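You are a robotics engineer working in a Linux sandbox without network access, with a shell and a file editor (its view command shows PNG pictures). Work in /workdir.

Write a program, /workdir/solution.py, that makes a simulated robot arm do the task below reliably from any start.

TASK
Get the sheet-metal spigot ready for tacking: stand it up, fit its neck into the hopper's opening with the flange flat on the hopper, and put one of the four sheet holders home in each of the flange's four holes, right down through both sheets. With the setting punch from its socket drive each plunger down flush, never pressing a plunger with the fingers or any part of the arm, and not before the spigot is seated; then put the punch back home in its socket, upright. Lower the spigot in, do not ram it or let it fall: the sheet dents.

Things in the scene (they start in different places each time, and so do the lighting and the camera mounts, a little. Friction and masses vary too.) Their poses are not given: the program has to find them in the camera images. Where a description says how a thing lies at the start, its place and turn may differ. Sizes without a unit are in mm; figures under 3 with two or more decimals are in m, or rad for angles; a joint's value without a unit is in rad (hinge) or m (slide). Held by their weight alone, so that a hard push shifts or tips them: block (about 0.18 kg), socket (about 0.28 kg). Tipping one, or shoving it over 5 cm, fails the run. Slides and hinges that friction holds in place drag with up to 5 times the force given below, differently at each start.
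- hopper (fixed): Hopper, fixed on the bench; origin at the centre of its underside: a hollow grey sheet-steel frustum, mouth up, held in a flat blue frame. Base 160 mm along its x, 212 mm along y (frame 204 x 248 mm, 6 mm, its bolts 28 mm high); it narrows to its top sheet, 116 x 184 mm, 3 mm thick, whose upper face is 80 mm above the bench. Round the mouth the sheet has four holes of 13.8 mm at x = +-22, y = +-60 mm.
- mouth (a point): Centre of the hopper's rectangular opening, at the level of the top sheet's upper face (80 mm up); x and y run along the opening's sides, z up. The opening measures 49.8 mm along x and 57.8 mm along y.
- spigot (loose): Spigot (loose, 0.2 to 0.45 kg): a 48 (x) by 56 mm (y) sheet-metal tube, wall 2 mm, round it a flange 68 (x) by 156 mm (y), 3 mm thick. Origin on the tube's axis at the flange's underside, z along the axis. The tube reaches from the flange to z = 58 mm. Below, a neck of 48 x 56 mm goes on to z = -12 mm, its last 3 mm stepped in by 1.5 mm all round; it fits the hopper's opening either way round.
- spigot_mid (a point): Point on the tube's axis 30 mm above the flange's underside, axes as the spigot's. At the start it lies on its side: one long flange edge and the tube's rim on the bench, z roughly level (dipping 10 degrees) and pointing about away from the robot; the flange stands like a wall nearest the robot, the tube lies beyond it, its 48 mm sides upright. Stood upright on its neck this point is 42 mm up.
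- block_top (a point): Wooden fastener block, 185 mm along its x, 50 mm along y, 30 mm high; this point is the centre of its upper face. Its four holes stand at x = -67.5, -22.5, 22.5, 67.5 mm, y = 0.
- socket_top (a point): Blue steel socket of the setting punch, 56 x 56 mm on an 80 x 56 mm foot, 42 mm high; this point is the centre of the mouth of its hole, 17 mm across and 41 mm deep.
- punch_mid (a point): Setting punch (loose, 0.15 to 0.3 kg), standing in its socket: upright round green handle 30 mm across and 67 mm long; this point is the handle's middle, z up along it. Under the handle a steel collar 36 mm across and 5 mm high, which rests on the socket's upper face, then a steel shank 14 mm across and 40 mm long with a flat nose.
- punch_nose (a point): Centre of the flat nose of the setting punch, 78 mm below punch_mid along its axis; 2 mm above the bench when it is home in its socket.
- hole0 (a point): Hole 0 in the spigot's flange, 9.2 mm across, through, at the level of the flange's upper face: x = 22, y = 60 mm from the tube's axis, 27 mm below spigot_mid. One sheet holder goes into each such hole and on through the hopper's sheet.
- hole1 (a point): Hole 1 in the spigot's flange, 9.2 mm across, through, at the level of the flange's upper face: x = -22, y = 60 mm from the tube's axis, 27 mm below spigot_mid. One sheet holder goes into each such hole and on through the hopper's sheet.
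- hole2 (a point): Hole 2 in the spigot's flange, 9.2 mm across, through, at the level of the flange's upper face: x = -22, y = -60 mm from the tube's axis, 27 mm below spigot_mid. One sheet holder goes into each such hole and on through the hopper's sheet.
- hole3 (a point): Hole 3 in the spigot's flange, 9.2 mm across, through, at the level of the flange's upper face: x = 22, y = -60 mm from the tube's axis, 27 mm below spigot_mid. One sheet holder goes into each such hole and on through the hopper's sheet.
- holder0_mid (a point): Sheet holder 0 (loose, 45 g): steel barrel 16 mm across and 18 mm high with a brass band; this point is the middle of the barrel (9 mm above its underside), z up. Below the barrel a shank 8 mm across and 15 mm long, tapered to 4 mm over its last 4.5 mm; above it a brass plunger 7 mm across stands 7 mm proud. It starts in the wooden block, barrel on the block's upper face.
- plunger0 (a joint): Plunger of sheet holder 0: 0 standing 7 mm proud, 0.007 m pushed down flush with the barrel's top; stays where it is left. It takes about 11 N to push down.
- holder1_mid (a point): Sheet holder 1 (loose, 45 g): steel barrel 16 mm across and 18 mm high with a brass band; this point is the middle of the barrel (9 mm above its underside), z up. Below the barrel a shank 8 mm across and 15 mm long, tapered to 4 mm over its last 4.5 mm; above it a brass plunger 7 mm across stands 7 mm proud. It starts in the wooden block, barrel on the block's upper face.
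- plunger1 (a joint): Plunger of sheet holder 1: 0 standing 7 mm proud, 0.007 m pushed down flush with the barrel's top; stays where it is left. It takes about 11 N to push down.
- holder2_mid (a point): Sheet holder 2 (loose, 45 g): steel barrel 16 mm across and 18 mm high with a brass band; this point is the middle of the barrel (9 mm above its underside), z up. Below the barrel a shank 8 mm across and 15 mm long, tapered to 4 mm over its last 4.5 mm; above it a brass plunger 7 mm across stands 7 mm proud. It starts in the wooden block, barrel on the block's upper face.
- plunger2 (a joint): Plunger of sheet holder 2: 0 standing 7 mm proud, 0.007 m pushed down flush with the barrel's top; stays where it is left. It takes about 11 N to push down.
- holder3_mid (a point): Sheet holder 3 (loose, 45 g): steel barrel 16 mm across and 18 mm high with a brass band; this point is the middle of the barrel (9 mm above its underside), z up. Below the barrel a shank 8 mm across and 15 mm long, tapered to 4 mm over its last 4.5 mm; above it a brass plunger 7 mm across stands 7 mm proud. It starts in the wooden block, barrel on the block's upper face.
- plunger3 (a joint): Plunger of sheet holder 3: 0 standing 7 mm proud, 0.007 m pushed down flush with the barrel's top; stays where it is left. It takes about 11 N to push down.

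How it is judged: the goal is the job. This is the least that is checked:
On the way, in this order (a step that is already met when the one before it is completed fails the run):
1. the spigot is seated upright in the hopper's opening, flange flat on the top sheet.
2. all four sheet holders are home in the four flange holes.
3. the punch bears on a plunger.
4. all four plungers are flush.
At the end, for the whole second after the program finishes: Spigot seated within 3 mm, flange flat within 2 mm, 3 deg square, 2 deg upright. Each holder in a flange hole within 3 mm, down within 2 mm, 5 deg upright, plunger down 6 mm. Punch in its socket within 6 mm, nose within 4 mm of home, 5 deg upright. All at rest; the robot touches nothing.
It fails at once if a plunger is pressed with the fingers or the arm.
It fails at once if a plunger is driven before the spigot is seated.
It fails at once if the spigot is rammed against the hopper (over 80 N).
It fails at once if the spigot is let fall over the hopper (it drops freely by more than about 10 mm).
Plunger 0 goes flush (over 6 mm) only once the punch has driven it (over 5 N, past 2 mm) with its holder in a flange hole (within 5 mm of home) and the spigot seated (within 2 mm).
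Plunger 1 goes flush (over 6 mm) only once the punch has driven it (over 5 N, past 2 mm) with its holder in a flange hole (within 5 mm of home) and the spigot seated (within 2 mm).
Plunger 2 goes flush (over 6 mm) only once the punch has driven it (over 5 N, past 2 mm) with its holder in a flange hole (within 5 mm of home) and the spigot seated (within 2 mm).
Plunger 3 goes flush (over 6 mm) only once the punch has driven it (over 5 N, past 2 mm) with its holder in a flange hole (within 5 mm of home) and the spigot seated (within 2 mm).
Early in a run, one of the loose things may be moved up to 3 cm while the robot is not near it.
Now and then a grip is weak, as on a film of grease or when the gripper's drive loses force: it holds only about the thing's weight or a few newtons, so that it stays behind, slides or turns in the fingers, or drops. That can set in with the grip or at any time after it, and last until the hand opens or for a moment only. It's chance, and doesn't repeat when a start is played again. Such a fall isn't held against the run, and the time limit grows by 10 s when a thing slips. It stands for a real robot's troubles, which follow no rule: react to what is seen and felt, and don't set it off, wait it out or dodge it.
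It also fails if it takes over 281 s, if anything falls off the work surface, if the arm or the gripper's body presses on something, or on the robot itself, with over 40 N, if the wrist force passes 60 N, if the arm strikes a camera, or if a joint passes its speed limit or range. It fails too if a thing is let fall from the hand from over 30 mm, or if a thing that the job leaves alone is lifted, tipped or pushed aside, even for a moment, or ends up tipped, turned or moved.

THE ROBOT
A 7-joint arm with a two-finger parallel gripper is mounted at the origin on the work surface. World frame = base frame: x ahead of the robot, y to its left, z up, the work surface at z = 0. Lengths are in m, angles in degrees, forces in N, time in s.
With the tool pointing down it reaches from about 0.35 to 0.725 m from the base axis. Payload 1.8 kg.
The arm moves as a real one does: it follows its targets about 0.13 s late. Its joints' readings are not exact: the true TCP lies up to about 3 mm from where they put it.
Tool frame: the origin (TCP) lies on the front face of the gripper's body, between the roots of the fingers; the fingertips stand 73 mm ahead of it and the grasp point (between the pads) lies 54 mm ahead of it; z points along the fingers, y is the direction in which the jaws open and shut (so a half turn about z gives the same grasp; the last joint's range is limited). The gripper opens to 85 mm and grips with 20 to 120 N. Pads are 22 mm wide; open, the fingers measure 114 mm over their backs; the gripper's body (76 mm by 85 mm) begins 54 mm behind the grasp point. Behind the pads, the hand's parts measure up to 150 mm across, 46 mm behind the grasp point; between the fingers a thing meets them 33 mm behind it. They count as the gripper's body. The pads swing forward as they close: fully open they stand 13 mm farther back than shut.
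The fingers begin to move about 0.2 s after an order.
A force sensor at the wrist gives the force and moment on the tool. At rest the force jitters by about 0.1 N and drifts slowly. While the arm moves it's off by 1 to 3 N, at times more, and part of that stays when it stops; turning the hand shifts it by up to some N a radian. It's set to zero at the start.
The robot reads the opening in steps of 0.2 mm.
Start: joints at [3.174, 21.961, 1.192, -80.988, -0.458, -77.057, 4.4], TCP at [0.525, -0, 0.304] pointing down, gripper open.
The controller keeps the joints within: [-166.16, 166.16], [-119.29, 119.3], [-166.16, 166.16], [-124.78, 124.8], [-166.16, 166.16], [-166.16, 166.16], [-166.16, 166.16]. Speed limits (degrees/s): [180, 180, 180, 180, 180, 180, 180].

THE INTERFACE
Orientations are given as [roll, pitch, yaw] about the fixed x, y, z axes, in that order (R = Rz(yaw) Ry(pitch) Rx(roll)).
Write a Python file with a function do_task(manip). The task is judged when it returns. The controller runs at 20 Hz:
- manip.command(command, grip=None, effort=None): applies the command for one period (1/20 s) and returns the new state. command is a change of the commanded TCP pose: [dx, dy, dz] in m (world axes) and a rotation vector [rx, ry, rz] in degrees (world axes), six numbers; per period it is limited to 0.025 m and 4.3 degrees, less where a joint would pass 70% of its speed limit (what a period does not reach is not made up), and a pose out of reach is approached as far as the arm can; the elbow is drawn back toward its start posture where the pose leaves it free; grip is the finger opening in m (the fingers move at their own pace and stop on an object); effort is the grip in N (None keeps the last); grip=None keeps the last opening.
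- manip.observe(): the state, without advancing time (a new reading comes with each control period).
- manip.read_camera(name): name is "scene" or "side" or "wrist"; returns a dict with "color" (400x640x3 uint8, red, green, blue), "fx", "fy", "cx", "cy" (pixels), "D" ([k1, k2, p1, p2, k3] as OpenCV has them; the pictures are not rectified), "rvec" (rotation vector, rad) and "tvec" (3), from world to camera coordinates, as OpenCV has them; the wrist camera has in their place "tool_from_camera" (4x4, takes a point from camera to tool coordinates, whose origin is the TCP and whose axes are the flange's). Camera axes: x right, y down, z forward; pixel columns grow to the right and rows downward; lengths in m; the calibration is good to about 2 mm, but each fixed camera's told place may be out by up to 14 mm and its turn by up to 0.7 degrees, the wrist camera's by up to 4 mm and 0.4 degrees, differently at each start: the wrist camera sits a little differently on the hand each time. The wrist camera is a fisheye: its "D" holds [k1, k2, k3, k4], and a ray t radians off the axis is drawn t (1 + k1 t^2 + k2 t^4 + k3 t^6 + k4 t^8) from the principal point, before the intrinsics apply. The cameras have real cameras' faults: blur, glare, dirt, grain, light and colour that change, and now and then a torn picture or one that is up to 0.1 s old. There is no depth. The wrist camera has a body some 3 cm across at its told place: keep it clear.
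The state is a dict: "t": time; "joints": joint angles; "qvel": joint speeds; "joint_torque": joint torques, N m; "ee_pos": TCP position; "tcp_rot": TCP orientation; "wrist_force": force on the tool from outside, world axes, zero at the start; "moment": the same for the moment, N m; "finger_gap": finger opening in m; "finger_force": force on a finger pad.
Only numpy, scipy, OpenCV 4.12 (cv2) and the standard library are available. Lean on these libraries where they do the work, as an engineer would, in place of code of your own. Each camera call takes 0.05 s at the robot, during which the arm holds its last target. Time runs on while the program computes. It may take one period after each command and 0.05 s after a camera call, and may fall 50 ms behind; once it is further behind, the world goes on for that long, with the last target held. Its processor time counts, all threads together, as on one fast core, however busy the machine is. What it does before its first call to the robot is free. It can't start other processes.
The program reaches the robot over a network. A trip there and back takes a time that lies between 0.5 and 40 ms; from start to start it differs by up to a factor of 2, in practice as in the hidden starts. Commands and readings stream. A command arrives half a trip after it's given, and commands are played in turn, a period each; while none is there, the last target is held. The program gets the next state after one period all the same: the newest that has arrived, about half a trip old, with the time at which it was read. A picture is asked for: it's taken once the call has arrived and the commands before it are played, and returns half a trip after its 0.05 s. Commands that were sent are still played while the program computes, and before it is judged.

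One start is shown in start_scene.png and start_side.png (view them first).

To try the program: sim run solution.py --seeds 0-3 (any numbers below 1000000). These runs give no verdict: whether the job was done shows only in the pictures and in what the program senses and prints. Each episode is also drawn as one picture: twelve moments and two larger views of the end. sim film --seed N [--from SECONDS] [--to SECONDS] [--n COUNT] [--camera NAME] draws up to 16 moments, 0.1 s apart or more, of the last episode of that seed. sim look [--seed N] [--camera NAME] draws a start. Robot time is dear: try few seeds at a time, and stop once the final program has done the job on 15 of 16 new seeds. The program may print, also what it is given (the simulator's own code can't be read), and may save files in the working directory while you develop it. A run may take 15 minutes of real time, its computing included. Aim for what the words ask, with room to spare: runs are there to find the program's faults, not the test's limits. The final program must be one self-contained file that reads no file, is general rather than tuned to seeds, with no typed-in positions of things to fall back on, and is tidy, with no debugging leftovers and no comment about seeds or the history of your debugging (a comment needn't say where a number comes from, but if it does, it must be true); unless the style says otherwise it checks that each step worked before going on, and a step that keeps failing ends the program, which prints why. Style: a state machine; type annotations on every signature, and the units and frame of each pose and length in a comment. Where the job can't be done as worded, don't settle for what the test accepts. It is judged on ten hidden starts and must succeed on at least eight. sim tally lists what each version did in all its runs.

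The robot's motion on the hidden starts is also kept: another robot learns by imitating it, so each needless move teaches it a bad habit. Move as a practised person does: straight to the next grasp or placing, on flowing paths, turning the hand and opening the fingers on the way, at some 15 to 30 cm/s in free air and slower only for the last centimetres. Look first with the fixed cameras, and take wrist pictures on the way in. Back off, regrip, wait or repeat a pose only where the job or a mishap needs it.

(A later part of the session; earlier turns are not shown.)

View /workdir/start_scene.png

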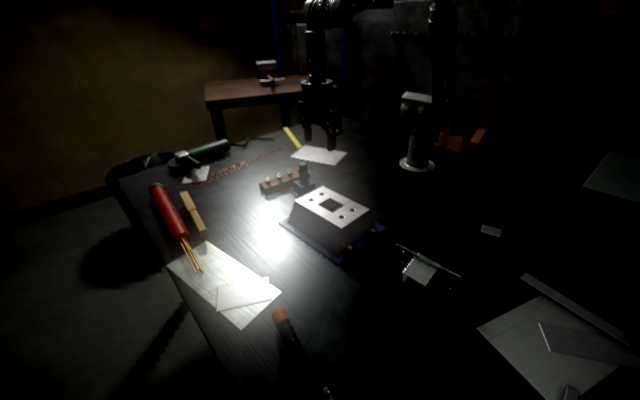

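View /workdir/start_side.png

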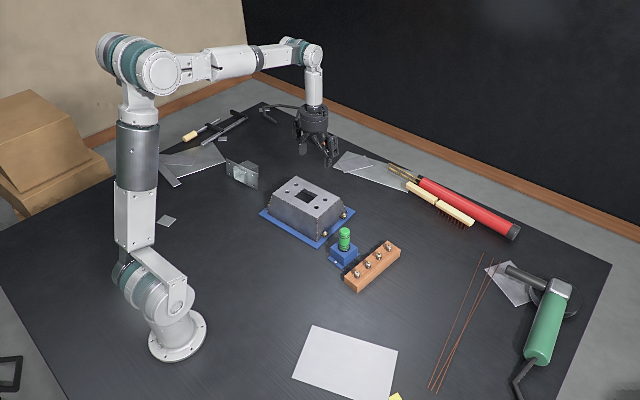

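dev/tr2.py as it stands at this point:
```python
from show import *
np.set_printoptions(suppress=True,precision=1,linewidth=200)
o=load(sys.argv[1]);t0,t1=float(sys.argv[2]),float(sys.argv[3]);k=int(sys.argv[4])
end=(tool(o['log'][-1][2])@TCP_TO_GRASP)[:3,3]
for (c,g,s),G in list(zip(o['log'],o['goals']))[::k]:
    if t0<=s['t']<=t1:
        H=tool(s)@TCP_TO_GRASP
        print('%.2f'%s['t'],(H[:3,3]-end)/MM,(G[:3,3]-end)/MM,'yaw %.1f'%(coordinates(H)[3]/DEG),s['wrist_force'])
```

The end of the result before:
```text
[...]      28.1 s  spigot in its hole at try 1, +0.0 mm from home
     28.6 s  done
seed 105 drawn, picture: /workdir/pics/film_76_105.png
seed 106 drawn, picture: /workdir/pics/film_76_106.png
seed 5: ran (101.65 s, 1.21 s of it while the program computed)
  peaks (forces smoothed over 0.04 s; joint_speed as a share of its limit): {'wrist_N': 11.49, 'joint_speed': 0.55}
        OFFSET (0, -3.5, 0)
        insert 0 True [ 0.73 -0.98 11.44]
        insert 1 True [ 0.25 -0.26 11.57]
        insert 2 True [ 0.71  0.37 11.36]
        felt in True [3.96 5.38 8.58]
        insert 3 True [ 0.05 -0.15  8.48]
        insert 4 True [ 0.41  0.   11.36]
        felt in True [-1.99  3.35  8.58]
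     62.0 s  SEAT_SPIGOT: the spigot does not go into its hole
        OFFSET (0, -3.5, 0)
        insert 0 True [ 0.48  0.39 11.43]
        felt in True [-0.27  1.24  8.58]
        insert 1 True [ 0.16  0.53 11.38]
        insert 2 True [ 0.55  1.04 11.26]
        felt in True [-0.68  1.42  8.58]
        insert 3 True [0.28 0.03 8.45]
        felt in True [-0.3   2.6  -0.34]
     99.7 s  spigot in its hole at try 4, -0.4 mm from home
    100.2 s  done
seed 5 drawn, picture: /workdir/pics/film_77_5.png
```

```bash
cd /workdir/dev; sed -i 's/^end=.*/end=[(tool(s)@TCP_TO_GRASP)[:3,3] for c,g,s in o["log"] if g==0.0][-1]/' tr2.py; python3 tr2.py 5 15 23 2; echo; python3 tr2.py 5 64 78 2;  echo; python3 tr2.py 106 19 28 2
```

```text
15.04 [-0.4 -2.7 14.9] [-0.5 -4.3 14.1] yaw -7.4 [ 0.3  0.5 -2.6]
15.14 [-0.4 -1.7 14.2] [-0.5 -4.3 13.4] yaw -7.3 [ 0.3 -0.1 -2.9]
15.24 [-0.4 -1.  13.4] [-0.5 -4.3 12.7] yaw -7.3 [-0.1  0.5 -2.7]
15.34 [-0.4 -3.3 12.8] [-0.5 -4.3 11.3] yaw -7.4 [ 0.6 -0.1 -3.2]
15.44 [-0.3 -4.4 12.1] [-0.5 -4.3  9.3] yaw -7.5 [ 0.3  0.4 -1.4]
15.54 [ 0.3 -5.4 11.9] [-0.5 -4.3  7.8] yaw -8.1 [-0.   0.5  3.2]
15.64 [ 0.3 -5.3 11.8] [-0.5 -4.3  9.9] yaw -7.9 [-1.4  0.8  8.1]
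15.74 [ 0.3 -5.3 11.8] [-1.  -3.8 10.1] yaw -7.9 [-1.   0.9  7.7]
15.84 [ 0.2 -5.3 11.8] [-1.8 -3.1 10.3] yaw -7.9 [-0.2  0.7  7.2]
15.94 [ 0.2 -5.2 11.7] [-2.6 -2.7 10.4] yaw -7.9 [0.4 0.8 8.9]
16.04 [ 0.1 -5.1 11.7] [-3.1 -2.6 10.7] yaw -7.9 [0.9 0.8 9.5]
16.14 [-0.  -5.1 11.7] [-3.3 -2.8 10.9] yaw -7.9 [0.9 0.7 9.3]
16.24 [-0.  -5.1 11.7] [-3.  -3.3 11.2] yaw -7.9 [1.  0.6 8.8]
16.34 [-0.1 -5.2 11.7] [-2.1 -3.8 11.4] yaw -7.9 [1.  0.7 9.2]
16.44 [-0.1 -5.2 11.8] [-0.9 -4.2 11.6] yaw -7.8 [1.  0.6 7.7]
16.54 [ 0.  -5.2 11.9] [ 0.5 -4.3 11.8] yaw -7.8 [0.8 0.1 4.3]
16.64 [ 0.2 -5.3 11.9] [ 1.9 -4.2 11.8] yaw -7.7 [0.6 0.3 4.3]
16.74 [ 0.4 -5.3 11.9] [ 2.9 -3.9 11.9] yaw -7.7 [-1.   0.3  4.7]
16.84 [ 1.5 -5.4 11.9] [ 3.4 -3.4 12. ] yaw -7.7 [-2.3 -0.   5.5]
16.94 [ 1.7 -5.4 11.9] [ 3.2 -3.1 12.2] yaw -7.7 [-3.5  0.2  6. ]
17.04 [ 1.7 -5.4 11.9] [ 2.5 -3.  12.3] yaw -7.7 [-3.3 -0.   5.7]
17.14 [ 1.6 -5.4 11.9] [ 1.3 -3.4 12.4] yaw -7.7 [-2.6 -0.2  5.3]
17.24 [ 1.6 -5.5 11.8] [-0.2 -4.2 12.5] yaw -7.7 [-2.8  0.6  8.3]
17.34 [ 1.4 -5.3 11.8] [-1.5 -5.3 12.7] yaw -7.6 [-1.   0.2  7.5]
17.44 [ 1.2 -5.4 11.9] [-2.5 -6.6 12.9] yaw -7.6 [0.5 0.4 6.8]
17.54 [ 1.  -5.4 11.9] [-3.  -7.7 13.1] yaw -7.4 [0.8 0.2 6.3]
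17.64 [ 0.9 -5.5 12. ] [-2.9 -8.4 13.2] yaw -7.4 [0.9 0.5 6.2]
17.74 [ 0.8 -5.6 12. ] [-2.4 -8.4 13.4] yaw -7.2 [1.2 0.6 6.2]
17.84 [ 0.8 -5.6 12. ] [-1.7 -7.7 13.5] yaw -7.2 [1.2 0.7 6.4]
17.94 [ 0.7 -5.5 12. ] [-1.  -6.3 13.6] yaw -6.9 [1.3 0.4 5.3]
18.04 [ 0.2 -5.6 12.1] [-0.6 -4.4 13.7] yaw -6.9 [1.6 0.1 1.6]
18.14 [-0.6 -5.3 12.1] [-0.5 -2.3 13.7] yaw -7.2 [ 1.  -0.4  0.1]
18.24 [-0.8 -5.2 12.1] [-0.7 -0.6 13.7] yaw -7.5 [ 0.5 -0.2 -0.7]
18.34 [-1.1 -4.6 12.1] [-1.3  0.6 13.6] yaw -7.6 [ 0.1 -0.8 -1.6]
18.44 [-1.3  0.  11.6] [-1.9  1.  13.5] yaw -7.6 [ 0.7 -0.1 -3.3]
18.54 [-1.1  2.  12. ] [-2.2  0.5 13.4] yaw -7.3 [ 0.9 -0.4 -2.3]
18.64 [-1.8  2.1 10.9] [-2.1 -0.8 13.3] yaw -7.3 [ 0.2 -0.8 -2.9]
18.74 [-2.1  1.5 10.6] [-1.4 -2.6 13.1] yaw -7.5 [ 0.5  0.1 -2.8]
18.84 [-2.  -1.2 10.9] [-0.2 -4.5 13. ] yaw -7.5 [ 0.5 -0.3 -2.8]
18.94 [-2.3 -2.3 11.2] [ 1.3 -6.1 12.9] yaw -7.5 [ 0.5  0.4 -3.8]
19.04 [-1.1 -4.5 14.7] [ 2.8 -7.1 12.7] yaw -7.5 [-0.5  0.3 -2.6]
19.14 [ 2.4 -6.  15.2] [ 4.  -7.4 12.6] yaw -7.5 [ 0.3  0.2 -2.6]
19.24 [ 3.8 -7.6 14.1] [ 4.5 -7.2 12.5] yaw -7.5 [ 0.5  0.  -2.8]
19.34 [ 4.3 -8.4 13.2] [ 4.2 -6.4 12.3] yaw -7.6 [ 0.5  0.1 -3.1]
19.44 [ 4.3 -9.  12.9] [ 3.  -5.5 12.2] yaw -7.6 [ 0.5 -0.4 -2.5]
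19.54 [ 4.4 -8.3 12.7] [ 1.2 -4.8 12.1] yaw -7.6 [ 0.7 -0.2 -2.7]
19.64 [ 4.2 -7.9 12. ] [-1.  -4.4 12.1] yaw -7.6 [ 1.8 -0.2  1.1]
19.74 [ 1.5 -6.5 12. ] [-3.2 -4.4 12. ] yaw -7.5 [ 1.4 -0.4  1.6]
19.84 [-1.4 -5.4 12. ] [-5.  -4.8 12. ] yaw -7.4 [ 1.2 -0.3  1.4]
19.94 [-3.6 -4.9 12. ] [-5.9 -5.4 12. ] yaw -7.4 [ 1.5 -0.5  1.1]
20.04 [-5.1 -4.6 12.1] [-5.9 -5.9 12. ] yaw -7.5 [ 1.5 -0.3  1.5]
20.14 [-5.5 -4.6 12.1] [-5.5 -4.6 12. ] yaw -7.5 [ 1.2 -0.   1.7]
20.30 [-5.6 -4.5 12.1] [-5.5 -4.6 12.6] yaw -7.5 [ 1.  -0.3  1.8]
20.40 [-5.7 -4.5 12.1] [-5.5 -4.6 16.2] yaw -7.5 [ 1.7 -0.1  1.5]
20.50 [-7.6 -4.4 12.2] [-5.5 -4.6 19.9] yaw -7.5 [ 0.8 -0.3 -1.9]
20.60 [-8.9 -3.1 14.1] [-5.1 -4.6 20.4] yaw -7.5 [ 0.4  0.3 -3.1]
20.70 [-7.7 -3.4 17.5] [-2.8 -4.6 20.4] yaw -7.4 [ 0.3 -0.9 -3.1]
20.80 [-5.  -2.8 21.4] [ 0.3 -4.6 20.4] yaw -7.4 [-1.2  0.1 -3.2]
20.90 [-0.3 -3.6 23.9] [ 1.3 -4.6 20.4] yaw -7.3 [ 0.5 -0.6 -2.2]
21.00 [ 1.5 -2.2 22.3] [ 1.3 -4.6 20.4] yaw -7.4 [ 0.3  0.1 -2.9]
21.10 [ 1.1 -2.6 21.6] [ 1.3 -4.6 20.4] yaw -7.3 [ 0.4 -0.1 -2.4]
21.20 [ 1.2 -2.7 20.9] [ 1.3 -4.6 20.4] yaw -7.4 [ 0.6 -0.3 -2.4]
21.30 [ 1.3 -3.2 20.7] [ 1.3 -4.6 20.4] yaw -7.4 [ 0.7  0.1 -2.5]
21.40 [ 1.3 -3.9 20.5] [ 1.3 -4.6 20.4] yaw -7.4 [ 0.7  0.1 -2.6]
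21.50 [ 1.3 -4.4 20.3] [ 1.3 -4.6 19. ] yaw -7.5 [ 0.4  0.1 -2.6]
21.60 [ 1.3 -4.6 19.9] [ 1.3 -4.6 17. ] yaw -7.5 [ 0.2 -0.1 -2.4]
21.70 [ 2.  -4.4 19.1] [ 1.3 -4.6 15. ] yaw -7.5 [ 0.  -0.2 -2.8]
21.80 [ 3.3 -4.4 17.5] [ 1.3 -4.6 14.3] yaw -7.5 [ 0.9  0.1 -2.5]
21.90 [ 2.9 -4.  15.5] [ 1.3 -4.6 13.6] yaw -7.5 [ 0.3  0.4 -2.7]
22.00 [ 2.2 -4.3 14.3] [ 1.3 -4.6 12.9] yaw -7.5 [ 0.3 -0.3 -2.6]
22.10 [ 1.8 -4.6 13.4] [ 1.3 -4.6 12.2] yaw -7.5 [ 0.7 -0.1 -2.7]
22.20 [ 1.6 -4.8 12.6] [ 1.3 -4.6 10.9] yaw -7.5 [ 0.6  0.  -2.7]
22.30 [ 1.6 -4.8 12. ] [ 1.3 -4.6  8.9] yaw -7.5 [0.5 0.7 0.3]
22.40 [ 1.6 -4.8 11.9] [ 1.3 -4.6  7.9] yaw -7.5 [0.1 1.2 4.6]
22.50 [ 1.6 -4.8 11.9] [ 1.1 -4.4 10.1] yaw -7.6 [-0.9  1.4  7.3]
22.60 [ 1.6 -4.8 11.9] [ 0.3 -3.8 10.2] yaw -7.6 [-0.6  1.4  7.2]
22.70 [ 1.6 -4.8 11.8] [-0.5 -3.3 10.4] yaw -7.6 [0.2 1.8 9.7]
22.80 [ 1.5 -4.7 11.8] [-1.3 -3.1 10.7] yaw -7.6 [ 0.5  1.6 10.3]
22.90 [ 1.4 -4.7 11.8] [-1.7 -3.3 10.9] yaw -7.6 [0.6 1.5 9.8]
23.00 [ 1.4 -4.7 11.8] [-1.6 -3.6 11.2] yaw -7.6 [0.8 1.5 9.3]

64.09 [-0.4  0.4 28.3] [-0.2 -0.9 23.4] yaw -7.4 [ 0.   0.2 -3.1]
64.26 [-0.3 -0.2 23.6] [-0.3 -2.1 22.3] yaw -7.5 [ 0.2 -0.1 -2.9]
64.36 [-0.2 -1.1 22.7] [-0.4 -3.7 20.9] yaw -7.5 [ 0.2  0.3 -2.7]
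64.46 [-0.3 -3.2 21.4] [-0.4 -4.3 20. ] yaw -7.5 [ 0.3  0.2 -2.5]
64.56 [-0.4 -4.9 20.3] [-0.4 -4.3 19.3] yaw -7.6 [-0.   0.1 -2.4]
64.66 [-0.5 -6.5 19.5] [-0.4 -4.3 18.6] yaw -7.7 [ 0.3 -0.  -2.4]
64.76 [-0.5 -7.6 18.8] [-0.4 -4.3 17.9] yaw -7.8 [-0.   0.2 -2.3]
64.86 [-0.5 -8.4 18.1] [-0.4 -4.3 17.2] yaw -7.8 [ 0.3 -0.4 -2.6]
64.96 [-0.5 -6.9 17.3] [-0.4 -4.3 16.5] yaw -7.7 [ 0.2  0.2 -2.8]
65.06 [-0.5 -5.7 16.6] [-0.4 -4.3 15.8] yaw -7.6 [ 0.  -0.1 -2.5]
65.16 [-0.5 -4.7 15.9] [-0.4 -4.3 15.1] yaw -7.5 [ 0.2  0.  -2.6]
65.26 [-0.4 -4.1 15.2] [-0.4 -4.3 13.8] yaw -7.5 [ 0.4 -0.  -2.7]
65.36 [-0.4 -3.9 14.1] [-0.4 -4.3 11.8] yaw -7.5 [ 0.3 -0.2 -2.6]
65.46 [-0.4 -3.8 12.2] [-0.4 -4.3  9.8] yaw -7.5 [ 0.5 -0.3 -2.2]
65.56 [-0.  -4.  11.9] [-0.4 -4.3  8.3] yaw -7.4 [-0.6  0.3  2.4]
65.66 [ 0.2 -3.8 11.7] [-0.4 -4.3  9.9] yaw -7.2 [-1.9 -0.2  6. ]
65.76 [ 0.3 -3.9 11.7] [-1.  -4.8 10. ] yaw -7.3 [-1.   0.4  6.9]
65.86 [ 0.3 -3.8 11.7] [-1.6 -5.7 10.2] yaw -7.2 [-0.9  0.3  7.2]
65.96 [ 0.2 -3.8 11.6] [-2.  -6.5 10.3] yaw -7.2 [-0.5  0.9 10.1]
66.06 [ 0.2 -3.9 11.6] [-2.1 -7.1 10.6] yaw -7.1 [-0.3  1.1 10.5]
66.16 [ 0.2 -4.  11.7] [-1.8 -7.2 10.9] yaw -7.1 [-0.   1.2 10.4]
66.26 [ 0.2 -4.  11.7] [-1.4 -6.9 11.1] yaw -7.1 [-0.   1.3 10.6]
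66.36 [ 0.2 -4.  11.7] [-0.9 -6.  11.4] yaw -7.1 [ 0.3  1.3 10.5]
66.46 [ 0.2 -4.  11.7] [-0.6 -4.8 11.7] yaw -7.1 [0.3 1.2 9.1]
66.56 [ 0.2 -4.  11.8] [-0.5 -3.3 11.9] yaw -7.2 [0.3 0.5 7. ]
66.66 [ 0.2 -3.9 11.7] [-0.7 -2.  12. ] yaw -7.2 [0.6 0.  5.5]
66.76 [ 0.2 -3.7 11.7] [-1.1 -0.9 12.1] yaw -7.1 [ 0.6 -0.4  4.4]
66.86 [ 0.  -3.7 11.7] [-1.5 -0.5 12.2] yaw -6.9 [ 0.3 -0.3  5. ]
66.96 [ 0.1 -3.9 11.8] [-1.8 -0.7 12.3] yaw -7.1 [0.6 0.2 6.7]
67.06 [ 0.1 -3.9 11.8] [-1.8 -1.4 12.5] yaw -7.2 [0.5 0.1 6.5]
67.16 [ 0.1 -3.8 11.8] [-1.4 -2.6 12.6] yaw -7.1 [ 0.3 -0.2  6.2]
67.26 [ 0.1 -3.9 11.8] [-0.6 -4.  12.8] yaw -7.1 [ 0.5 -0.   6.3]
67.36 [ 0.1 -3.9 11.9] [ 0.6 -5.3 12.9] yaw -7.1 [ 1.  -0.3  3.2]
67.46 [ 0.1 -4.1 12. ] [ 1.9 -6.2 12.9] yaw -7.2 [ 0.6 -0.1  1.9]
67.56 [ 0.3 -4.2 12.1] [ 3.1 -6.7 12.9] yaw -7.3 [0.1 0.5 1.7]
67.66 [ 0.8 -4.2 12.1] [ 3.7 -6.6 12.9] yaw -7.7 [-0.4  0.8  1.8]
67.76 [ 1.8 -4.2 12. ] [ 3.7 -6.1 12.9] yaw -7.8 [-1.8  0.1  1.4]
67.86 [ 2.9 -4.5 12.1] [ 3.  -5.4 12.9] yaw -7.7 [0.1 0.2 0.3]
67.96 [ 2.9 -4.5 12.1] [ 1.5 -4.8 12.9] yaw -7.7 [-0.7 -0.1  0.1]
68.06 [ 3.4 -4.5 12. ] [-0.4 -4.4 12.8] yaw -7.6 [0.  0.3 3.5]
68.16 [ 3.2 -4.5 12. ] [-2.4 -4.4 12.9] yaw -7.5 [1.3 0.3 2.7]
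68.26 [ 0.2 -4.9 12. ] [-4.2 -4.8 12.9] yaw -6.9 [1.  0.1 2.2]
68.36 [-2.5 -5.4 12. ] [-5.4 -5.3 12.9] yaw -7.1 [1.1 0.2 1.5]
68.46 [-3.8 -5.5 12.1] [-5.7 -5.9 12.9] yaw -7.3 [ 3.4 -0.3 -0.2]
68.56 [-5.5 -5.2 12.1] [-5.2 -6.3 12.9] yaw -7.3 [0.1 0.1 0.8]
68.66 [-5.5 -5.2 12.1] [-3.9 -6.1 12.9] yaw -7.4 [ 0.5 -0.   0.6]
68.76 [-5.9 -5.1 12.2] [-2.2 -5.4 12.8] yaw -7.4 [ 0.3 -0.3 -2.2]
68.86 [-6.2 -4.9 12.9] [-0.3 -4.1 12.7] yaw -7.5 [-0.4  0.3 -2. ]
68.96 [-2.4 -6.4 13.2] [ 1.2 -2.5 12.6] yaw -7.7 [ 0.3 -0.2 -2.7]
69.06 [ 0.5 -7.  12.9] [ 2.2 -0.9 12.5] yaw -7.9 [ 0.2 -0.  -3. ]
69.16 [ 1.5 -7.3 12.6] [ 2.5  0.3 12.4] yaw -7.8 [ 0.1 -1.2 -3. ]
69.26 [ 2.1 -2.  12.2] [ 2.2  0.8 12.2] yaw -7.7 [ 0.1  0.4 -3.3]
69.36 [ 2.3  1.7 12.2] [ 1.5  0.4 12.1] yaw -7.4 [ 0.5 -0.9 -2.5]
69.46 [ 2.3  5.7 12. ] [ 0.6 -0.8 12. ] yaw -7.3 [-0.4  1.  -1.7]
69.56 [ 2.8  2.6 12.1] [-0.1 -2.7 11.9] yaw -7.3 [ 0.4 -0.1  1.3]
69.66 [ 2.3  2.1 12. ] [-0.4 -4.9 11.9] yaw -7.6 [1.1 1.  2.7]
69.76 [ 0.6 -0.5 10.9] [-0.3 -7.1 11.9] yaw -7.7 [ 0.3  0.7 -2. ]
69.86 [-1.  -3.4  9.8] [-0.7 -3.  11.8] yaw -7.2 [ 0.   1.4 -1.5]
69.96 [-0.7 -3.3  9.4] [-0.7 -3.   9.8] yaw -7.3 [ 0.5  0.5 -2.9]
70.06 [-0.6 -3.2  9.2] [-0.7 -3.   7.8] yaw -7.4 [ 0.2  1.1 -1.6]
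70.16 [-0.7 -3.1  9. ] [-0.7 -3.   6.3] yaw -7.4 [-0.2  1.8  2. ]
70.26 [-0.7 -3.1  9. ] [-0.7 -3.   5.3] yaw -7.4 [0.1 2.4 5. ]
70.36 [-0.7 -3.1  8.9] [-0.7 -5.7  7.1] yaw -7.4 [-0.3  2.5  5.8]
70.46 [-0.7 -3.1  8.9] [-0.7 -6.4  7.2] yaw -7.4 [-0.2  2.4  5. ]
70.56 [-0.8 -3.2  9. ] [-0.7 -6.6  7.3] yaw -7.4 [-0.2  2.6  5.6]
70.66 [-0.8 -3.2  9. ] [-0.8 -6.7  7.4] yaw -7.4 [-0.3  2.7  5.8]
70.76 [-0.8 -3.2  9. ] [-0.8 -6.7  7.5] yaw -7.4 [-0.2  2.7  5.2]
70.86 [-0.8 -3.2  9. ] [-0.8 -6.7  7.7] yaw -7.4 [-0.2  2.7  5.1]
70.96 [-0.8 -3.2  9. ] [-0.8 -6.7  7.8] yaw -7.4 [-0.1  2.8  5.2]
71.06 [-0.8 -3.2  9. ] [-0.8 -6.7  7.9] yaw -7.4 [0.1 2.9 5.5]
71.16 [-0.8 -3.2  9. ] [-0.1 -1.6  8. ] yaw -7.4 [0.2 3.  5.2]
71.26 [-0.7 -3.   8.9] [ 0.1 -0.2  8.1] yaw -7.4 [0.4 2.  3.1]
71.36 [-0.7 -2.8  8.9] [0.2 0.3 8.1] yaw -7.5 [0.2 1.3 1.5]
71.46 [-0.6 -2.7  8.9] [0.2 0.5 8.1] yaw -7.5 [ 0.4  0.7 -0.5]
71.56 [-0.6 -2.7  8.9] [0.2 0.6 8. ] yaw -7.6 [ 0.3  0.4 -0.1]
71.66 [-0.6 -2.6  8.8] [0.2 0.7 8. ] yaw -7.6 [0.3 0.1 0.2]
71.76 [-0.6 -2.6  8.8] [0.2 0.8 7.9] yaw -7.6 [ 0.3 -0.2  0.8]
71.86 [-0.5 -2.6  8.8] [0.2 0.8 7.9] yaw -7.6 [-0.  -0.3  1.9]
71.96 [ 0.  -2.7  8.9] [ 2.3 -2.3  7.9] yaw -8.1 [-1.2  0.5  3. ]
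72.06 [ 0.5 -2.8  8.8] [ 3.3 -3.2  8. ] yaw -7.6 [-5.1  0.2  5.7]
72.16 [ 0.7 -2.9  8.8] [ 3.9 -3.5  8.1] yaw -7.4 [-7.1  0.2  7.1]
72.26 [ 0.9 -2.9  8.9] [ 4.1 -3.5  8.3] yaw -7.4 [-8.1  0.5  7.5]
72.36 [ 0.9 -2.9  8.9] [ 4.3 -3.6  8.5] yaw -7.4 [-8.5  0.2  7.6]
72.46 [ 1.  -2.9  8.9] [ 4.4 -3.6  8.7] yaw -7.4 [-8.8  0.3  7.4]
72.56 [ 1.  -2.9  8.9] [ 4.4 -3.6  8.8] yaw -7.4 [-8.8  0.   6.9]
72.66 [ 1.  -2.9  8.9] [ 4.4 -3.6  9. ] yaw -7.4 [-8.7  0.2  6.6]
72.76 [ 1.  -2.9  8.9] [-0.8 -2.9  9.1] yaw -7.4 [-8.3  0.2  8.2]
72.86 [ 0.6 -2.8  8.8] [-2.2 -2.7  9.3] yaw -7.3 [-4.7 -0.1  6.5]
72.96 [ 0.3 -2.8  8.8] [-2.8 -2.6  9.5] yaw -7.3 [-1.8 -0.3  5.3]
73.06 [ 0.2 -2.8  8.8] [-3.1 -2.6  9.6] yaw -7.2 [-0.  -0.   4.8]
73.16 [ 0.  -2.8  8.9] [-3.3 -2.6  9.7] yaw -7.2 [ 0.7 -0.5  4.7]
73.26 [-0.2 -2.9  9. ] [-3.4 -2.6  9.7] yaw -7.3 [ 2.3 -0.5  3.7]
73.36 [-1.2 -3.   9. ] [-3.9 -2.5  9.8] yaw -7.5 [1.6 0.2 3.7]
73.46 [-2.4 -2.8  9.1] [-4.7 -2.4  9.9] yaw -7.5 [ 1.7 -0.5  3.2]
73.56 [-3.1 -2.7  9.1] [-1.4 -0.3  9.9] yaw -7.6 [ 2.8 -0.3  2.1]
73.66 [-3.1 -2.7  9.2] [-0.5  0.3  9.9] yaw -7.7 [ 3.8 -0.5 -3.2]
73.76 [-2.8 -2.4  9.4] [-0.3  0.4  9.7] yaw -7.7 [ 2.2 -0.6 -3. ]
73.86 [-2.5 -1.   9.3] [-0.2  0.9  9.6] yaw -7.7 [ 1.  -0.4 -2.6]
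73.96 [-2.1  0.8  9.2] [0.  2.5 9.5] yaw -7.6 [-0.1 -0.6 -2.3]
74.06 [-1.6  1.8  9.2] [0.2 4.1 9.3] yaw -7.6 [-0.  -0.5 -2.2]
74.16 [-1.6  2.   9.3] [0.3 4.9 9.2] yaw -7.5 [ 0.2 -1.  -2. ]
74.26 [-1.5  2.2  9.4] [0.4 5.2 9.1] yaw -7.5 [-0.2 -1.6 -1.4]
74.36 [-0.9  2.1  9.4] [-0.3  0.2  9. ] yaw -7.5 [-0.7 -1.9 -1.6]
74.46 [-0.2  1.8  9.2] [-0.5 -1.1  8.9] yaw -7.5 [-0.8 -1.4 -1.7]
74.56 [0.2 1.5 9.1] [-0.5 -1.6  8.8] yaw -7.5 [-0.5 -0.7 -1.5]
74.66 [0.5 1.3 9. ] [-0.6 -1.9  8.8] yaw -7.5 [-0.5 -0.4 -1.1]
74.76 [0.6 1.2 9. ] [-0.6 -2.1  8.7] yaw -7.5 [-0.2 -0.2 -0.4]
74.86 [0.6 1.2 8.9] [-0.6 -2.2  8.6] yaw -7.5 [-0.1  0.3  1.9]
74.96 [0.6 1.3 8.9] [-0.6 -2.2  8.7] yaw -7.5 [0.1 0.3 3.5]
75.06 [0.5 1.5 9. ] [-0.6 -2.1  8.7] yaw -7.5 [ 0.2 -0.2  4.8]
75.16 [0.5 1.3 8.9] [-2.3  1.1  8.8] yaw -7.5 [0.5 0.4 5.3]
75.26 [0.3 1.3 8.9] [-2.8  1.9  8.9] yaw -7.5 [0.3 0.4 4.9]
75.36 [-0.   1.4  9.1] [-3.1  2.1  9. ] yaw -7.9 [1.5 0.1 4. ]
75.46 [-0.9  1.5  9. ] [-3.6  2.2  9.1] yaw -7.9 [ 1.7 -0.   4.4]
75.56 [-2.   1.3  9.1] [-4.4  2.3  9.2] yaw -7.8 [1.6 0.4 4.4]
75.66 [-2.8  1.5  9.1] [-5.4  2.5  9.3] yaw -7.3 [ 4.1 -0.   3.3]
75.76 [-3.   1.6  9.2] [-6.   2.6  9.3] yaw -7.2 [ 6.5 -0.1  1.7]
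75.86 [-3.2  1.6  9.3] [-6.4  2.6  9.3] yaw -7.2 [ 7.9 -0.1  1.2]
75.96 [-3.2  1.6  9.3] [-1.3  1.9  9.3] yaw -7.2 [ 7.4 -0.3 -0.7]
76.06 [-2.9  1.5  9.3] [-0.   1.8  9.2] yaw -7.2 [ 5.3 -0.3 -1.5]
76.16 [-2.5  1.4  9.1] [0.6 1.7 9.1] yaw -7.2 [ 2.5 -0.4 -0.6]
76.26 [-2.3  1.4  9.1] [1.  1.6 9. ] yaw -7.3 [-0.  -0.2  0.8]
76.36 [-2.1  1.5  9.2] [1.2 1.6 9. ] yaw -7.3 [-0.1 -0.1  0.8]
76.46 [-1.3  1.5  9.2] [1.5 1.6 9. ] yaw -7.4 [-0.7 -0.2  1.5]
76.56 [-0.3  1.6  9.1] [2.3 1.5 9. ] yaw -7.4 [-0.8  0.   1.6]
76.66 [1.1 1.5 9.1] [3.3 1.3 9. ] yaw -7.4 [-1.1 -0.3  2.1]
76.76 [2.2 1.3 9.1] [1.1 1.5 9.1] yaw -7.5 [-0.6 -0.2  1.2]
76.92 [2.2 1.3 9. ] [ 1.1  1.5 10.9] yaw -7.5 [-2.6 -0.   6.2]
77.03 [2.2 1.3 9.1] [ 1.1  1.5 16.1] yaw -7.5 [-1.4 -0.1  3. ]
77.12 [1.8 1.3 9.2] [ 1.1  1.5 19.8] yaw -7.5 [ 1.4 -0.5 -3.1]
77.22 [-1.7  1.6 12.5] [ 1.1  1.2 20.4] yaw -7.6 [-1.2 -0.  -3.2]
77.33 [ 0.9  1.1 16.6] [ 1.2 -0.8 20.4] yaw -7.6 [ 0.4 -0.2 -2.8]
77.42 [ 1.2  1.1 18.3] [ 1.3 -3.6 20.4] yaw -7.5 [ 0.  0. -3.]
77.53 [ 1.   0.5 19. ] [ 1.3 -4.6 20.4] yaw -7.3 [ 0.4  0.3 -2.9]
77.62 [ 1.2 -0.8 19.5] [ 1.3 -4.6 20.4] yaw -7.3 [ 0.5  0.2 -2.8]
77.72 [ 1.4 -3.7 20. ] [ 1.3 -4.6 20.4] yaw -7.4 [ 0.3 -0.3 -2.6]
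77.83 [ 1.3 -5.3 20. ] [ 1.3 -4.6 20. ] yaw -7.6 [ 0.5 -0.  -3.1]
77.92 [ 1.2 -6.9 20.1] [ 1.3 -4.6 19.3] yaw -7.7 [ 0.2  0.2 -2.5]

19.02 [-4.1 -0.2 12.2] [-6.3 -2.  12.5] yaw -1.2 [ 6.3 -0.1 -2.6]
19.12 [-8.1 -0.3 12. ] [-5.7 -1.9 12.4] yaw -1.4 [ 0.4  0.4 -1. ]
19.23 [-8.1 -0.9 12. ] [-4.8 -1.  12.3] yaw -1.5 [-0.1  0.1 -1.3]
19.32 [-8. -1. 12.] [-4.   0.7 12.3] yaw -1.5 [-0.1  0.2 -0.9]
19.43 [-7.  -1.  12.5] [-3.4  2.9 12.2] yaw -1.5 [-0.4  0.1 -2.4]
19.52 [-4.9 -0.7 12.9] [-3.2  5.1 12. ] yaw -1.6 [ 0.3 -0.2 -2.8]
19.62 [-3.9  0.  12.6] [-3.5  6.9 11.9] yaw -1.7 [-0.  -0.6 -2.9]
19.73 [-3.7  4.  12.2] [-4.   8.  11.8] yaw -1.6 [-0.1 -0.1 -2.7]
19.82 [-3.8  7.7 12.2] [-4.6  8.2 11.7] yaw -1.2 [ 0.6 -0.6 -2.4]
19.93 [-3.6 11.4 12.2] [-4.9  7.5 11.5] yaw -1.0 [-0.1  0.5 -2.1]
20.02 [-3.4  9.8 12.2] [-4.8  6.  11.4] yaw -1.1 [-0.1  0.2 -3. ]
20.12 [-3.4  8.3 12.2] [-4.1  4.1 11.3] yaw -1.1 [ 0.1 -0.2 -2.7]
20.23 [-3.3  6.7 12.2] [-2.9  2.2 11.2] yaw -1.1 [ 0.   0.1 -2.4]
20.32 [-3.3  4.9 12. ] [-1.4  0.6 11.1] yaw -1.3 [-0.3  1.1  3.1]
20.43 [-2.3  3.7 11.9] [ 0.  -0.4 11.2] yaw -0.9 [-0.8  1.4  4.5]
20.52 [-0.5 -0.7 10.1] [ 1.1 -0.7 11.2] yaw -0.9 [ 0.4 -0.9 -3.4]
20.62 [ 0.  -2.4  9.2] [-0.5 -0.7 10.2] yaw -1.5 [ 0.3  1.4 -2.6]
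20.73 [ 0.  -2.   9.4] [-0.5 -0.7  8.2] yaw -1.1 [-0.2 -0.4 -2.8]
20.82 [ 0.4 -0.3  9.1] [-0.5 -0.7  6.2] yaw -1.2 [-0.   1.4 -1.4]
20.93 [ 1.2 -2.1  9. ] [-0.5 -0.7  4.2] yaw -1.3 [-0.4  0.8  2.1]
21.02 [ 1.2 -2.   8.9] [-1.9  0.4  7. ] yaw -1.3 [-1.8  0.9  8.9]
21.12 [ 1.1 -1.9  8.8] [-3.   1.3  7.2] yaw -1.3 [-0.7  0.6  9.8]
21.23 [ 1.  -1.8  8.8] [-3.3  1.6  7.5] yaw -1.3 [-0.2  0.3  8.5]
21.32 [ 0.9 -1.8  8.9] [-3.3  1.7  7.7] yaw -1.3 [0.7 0.  7.4]
21.43 [ 0.9 -1.8  8.9] [-3.3  1.8  7.9] yaw -1.3 [ 0.9 -0.1  6.8]
21.52 [ 0.9 -1.7  8.9] [-3.3  1.8  8. ] yaw -1.3 [ 1.1 -0.2  6.6]
21.62 [ 0.9 -1.7  8.9] [-3.3  1.8  8.2] yaw -1.3 [ 1.2 -0.2  6.3]
21.73 [ 0.9 -1.7  8.9] [-3.3  1.8  8.3] yaw -1.3 [ 1.4 -0.   6. ]
21.82 [ 0.9 -1.7  8.9] [-3.4 -1.7  8.4] yaw -1.3 [1.3 0.  5.9]
21.93 [ 0.8 -1.8  8.9] [-3.5 -4.3  8.6] yaw -1.2 [1.8 0.7 6.1]
22.02 [ 0.6 -2.1  8.9] [-3.5 -5.1  8.7] yaw -1.1 [1.2 1.9 6.9]
22.12 [ 0.6 -2.2  9. ] [-3.5 -5.4  8.9] yaw -1.1 [1.3 2.2 6.8]
22.23 [ 0.6 -2.2  9. ] [-3.5 -5.6  9. ] yaw -1.0 [1.6 2.3 6.8]
22.32 [ 0.5 -2.3  9. ] [-3.5 -5.6  9.2] yaw -1.0 [1.6 2.3 6.6]
22.43 [ 0.5 -2.3  9. ] [-3.5 -5.7  9.3] yaw -1.0 [2.1 2.1 6.2]
22.52 [ 0.4 -2.3  9. ] [-3.5 -5.7  9.5] yaw -1.0 [2.  2.2 6. ]
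22.62 [ 0.3 -2.3  9. ] [-3.3 -3.8  9.6] yaw -1.0 [1.9 2.2 5.7]
22.73 [ 0.2 -2.2  9. ] [-3.2 -2.4  9.7] yaw -1.0 [1.8 2.  5.7]
22.82 [-0.1 -2.1  9. ] [-3.4 -2.   9.8] yaw -1.1 [1.7 1.5 4.7]
22.93 [-0.9 -2.1  9. ] [-3.7 -1.9  9.9] yaw -1.1 [1.2 1.1 3.3]
23.02 [-2.  -2.1  9. ] [-4.5 -1.9 10. ] yaw -1.2 [1.6 0.8 2.1]
23.12 [-3.4 -2.1  9.1] [-5.3 -1.9 10. ] yaw -1.3 [ 2.6  0.6 -0.7]
23.23 [-3.6 -2.1  9.2] [-6.5 -1.8  9.9] yaw -1.3 [ 5.6  0.6 -1.2]
23.32 [-3.8 -2.1  9.3] [-7.  -1.8  9.8] yaw -1.2 [ 7.2  0.5 -2.5]
23.43 [-3.9 -2.   9.4] [-3.8 -1.9  9.7] yaw -1.2 [ 8.1  0.6 -3. ]
23.52 [-3.8 -2.1  9.5] [-1.3 -2.   9.5] yaw -1.2 [ 6.4  0.2 -3.5]
23.62 [-3.5 -2.1  9.6] [-0.5 -2.   9.4] yaw -1.3 [ 3.9  0.2 -2.7]
23.73 [-3.2 -2.   9.4] [-0.  -2.   9.3] yaw -1.3 [ 2.  -0.  -1.8]
23.82 [-3.  -2.1  9.1] [ 0.3 -2.   9.2] yaw -1.4 [ 0.1  0.3 -0.6]
23.93 [-2.8 -2.1  9.1] [ 0.5 -2.   9.1] yaw -1.4 [-0.2  0.4 -0.1]
24.02 [-2.5 -2.1  9.1] [ 0.6 -2.   9.1] yaw -1.4 [-0.9  0.7  0.4]
24.12 [-1.1 -2.1  9.1] [ 1.3 -2.   9. ] yaw -1.3 [-0.7  0.4  0.5]
24.23 [ 0.1 -2.1  9.1] [-0.2 -0.3  9. ] yaw -1.3 [-0.8  0.2  0.8]
24.32 [ 0.4 -2.1  9.1] [-1.7  1.   9. ] yaw -1.4 [-2.6  0.1  0.5]
24.43 [ 1.3 -2.   9. ] [-2.   1.4  9. ] yaw -1.3 [-0.6 -0.5  3.2]
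24.52 [ 1.2 -1.9  9. ] [-2.1  1.6  9. ] yaw -1.3 [-0.1 -0.6  3.6]
24.62 [ 1. -2.  9.] [-2.1  1.6  9.1] yaw -1.4 [1.3 0.  3.1]
24.73 [ 0.3 -1.9  9. ] [-2.2  1.6  9.1] yaw -1.4 [ 1.1 -0.2  2.9]
24.82 [-0.9 -1.   8.9] [-2.2  1.9  9.2] yaw -1.3 [ 0.1 -0.5  2.9]
24.93 [-1.7  1.1  7.6] [-2.1  2.7  9.2] yaw -1.4 [ 3.4 -0.6 -3. ]
25.02 [-1.8  1.3  7.9] [-2.2  0.7  9. ] yaw -1.3 [ 2.5 -1.3 -2.7]
25.12 [-1.8  1.3  8. ] [-2.2 -1.5  8.9] yaw -1.2 [ 2.8 -1.1 -1.8]
25.23 [-1.9  1.1  8. ] [-2.2 -2.1  8.8] yaw -1.2 [ 3.3 -0.9 -1.7]
25.32 [-1.9  1.   7.9] [-2.2 -2.3  8.7] yaw -1.2 [ 3.7 -0.4 -2.7]
25.43 [-1.9  0.9  8. ] [-2.2 -2.5  8.6] yaw -1.2 [ 4.  -0.2 -2.9]
25.52 [-1.9  0.8  8. ] [-2.3 -2.6  8.4] yaw -1.2 [ 4.4 -0.  -3. ]
25.62 [-1.9  0.9  8.1] [-2.3 -2.6  8.3] yaw -1.1 [ 4.4  0.1 -2.9]
25.73 [-1.9  1.   8.2] [-2.3 -2.5  8.2] yaw -1.1 [ 4.2  0.1 -2.7]
25.82 [-1.9  0.8  8.2] [-3.8 -0.7  8. ] yaw -1.2 [ 4.6  0.8 -2.3]
25.93 [-2.2  0.3  8.6] [-5.1  0.7  7.9] yaw -1.2 [ 7.2  0.8 -3.3]
26.02 [-2.5  0.1  9. ] [-5.6  1.   7.8] yaw -1.2 [ 8.2  0.5 -3.7]
26.12 [-2.6  0.1  9.1] [-5.9  1.1  7.6] yaw -1.2 [ 9.1  0.3 -4. ]
26.23 [-2.7  0.1  9.1] [-6.1  1.1  7.4] yaw -1.2 [ 9.5  0.4 -3.8]
26.32 [-2.7  0.1  9.1] [-6.1  1.1  7.3] yaw -1.2 [ 9.6  0.5 -3.7]
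26.43 [-2.7  0.1  9.1] [-6.2  1.1  7.1] yaw -1.2 [ 9.7  0.7 -3.1]
26.52 [-2.7  0.1  9.1] [-6.2  1.1  7. ] yaw -1.2 [ 9.6  0.6 -2.8]
26.62 [-2.7  0.1  9.1] [-2.7  1.   6.8] yaw -1.2 [ 9.5  0.6 -2.6]
26.73 [-2.9  0.   9.3] [-0.1  1.   6.7] yaw -1.2 [ 9.   1.  -2.7]
26.82 [-3.3 -0.3  9.1] [0.1 1.  6.6] yaw -1.2 [ 2.3  0.3 -0.3]
26.93 [-3.  -0.3  9. ] [0.3 1.  6.6] yaw -1.3 [0.2 0.2 3.1]
27.02 [-2.8 -0.3  8.9] [0.5 1.  6.6] yaw -1.3 [0.5 0.4 5. ]
27.12 [-2.4 -0.4  8.8] [0.7 1.  6.8] yaw -1.4 [-1.1  0.4  7.2]
27.23 [-2.  -0.4  8.7] [1.1 1.  6.9] yaw -1.4 [-1.1  0.5  6.9]
27.32 [-1.6 -0.4  8.7] [1.5 1.  7.1] yaw -1.4 [-1.3  0.4  6.3]
27.43 [-0.5  0.9  5.8] [-0.5  0.   7.2] yaw -1.4 [-0.2  0.5 -3.4]
27.52 [-1.1 -0.   6. ] [-0.5  0.   5.2] yaw -1.4 [-0.3  0.  -2.1]
27.62 [ 0.1 -0.   5.4] [-0.5  0.   3.2] yaw -1.3 [-0.1  0.2 -1.8]
27.73 [-0.1  0.   4.1] [-0.5  0.   1.2] yaw -1.4 [ 0.   0.2 -2.2]
27.82 [-0.1 -0.1  2.6] [-0.5  0.  -0.8] yaw -1.3 [ 0.2 -0.3 -2.4]
27.93 [-0.3  0.   0.3] [-0.5  0.  -2.8] yaw -1.3 [ 0.1 -0.2 -2.3]
```

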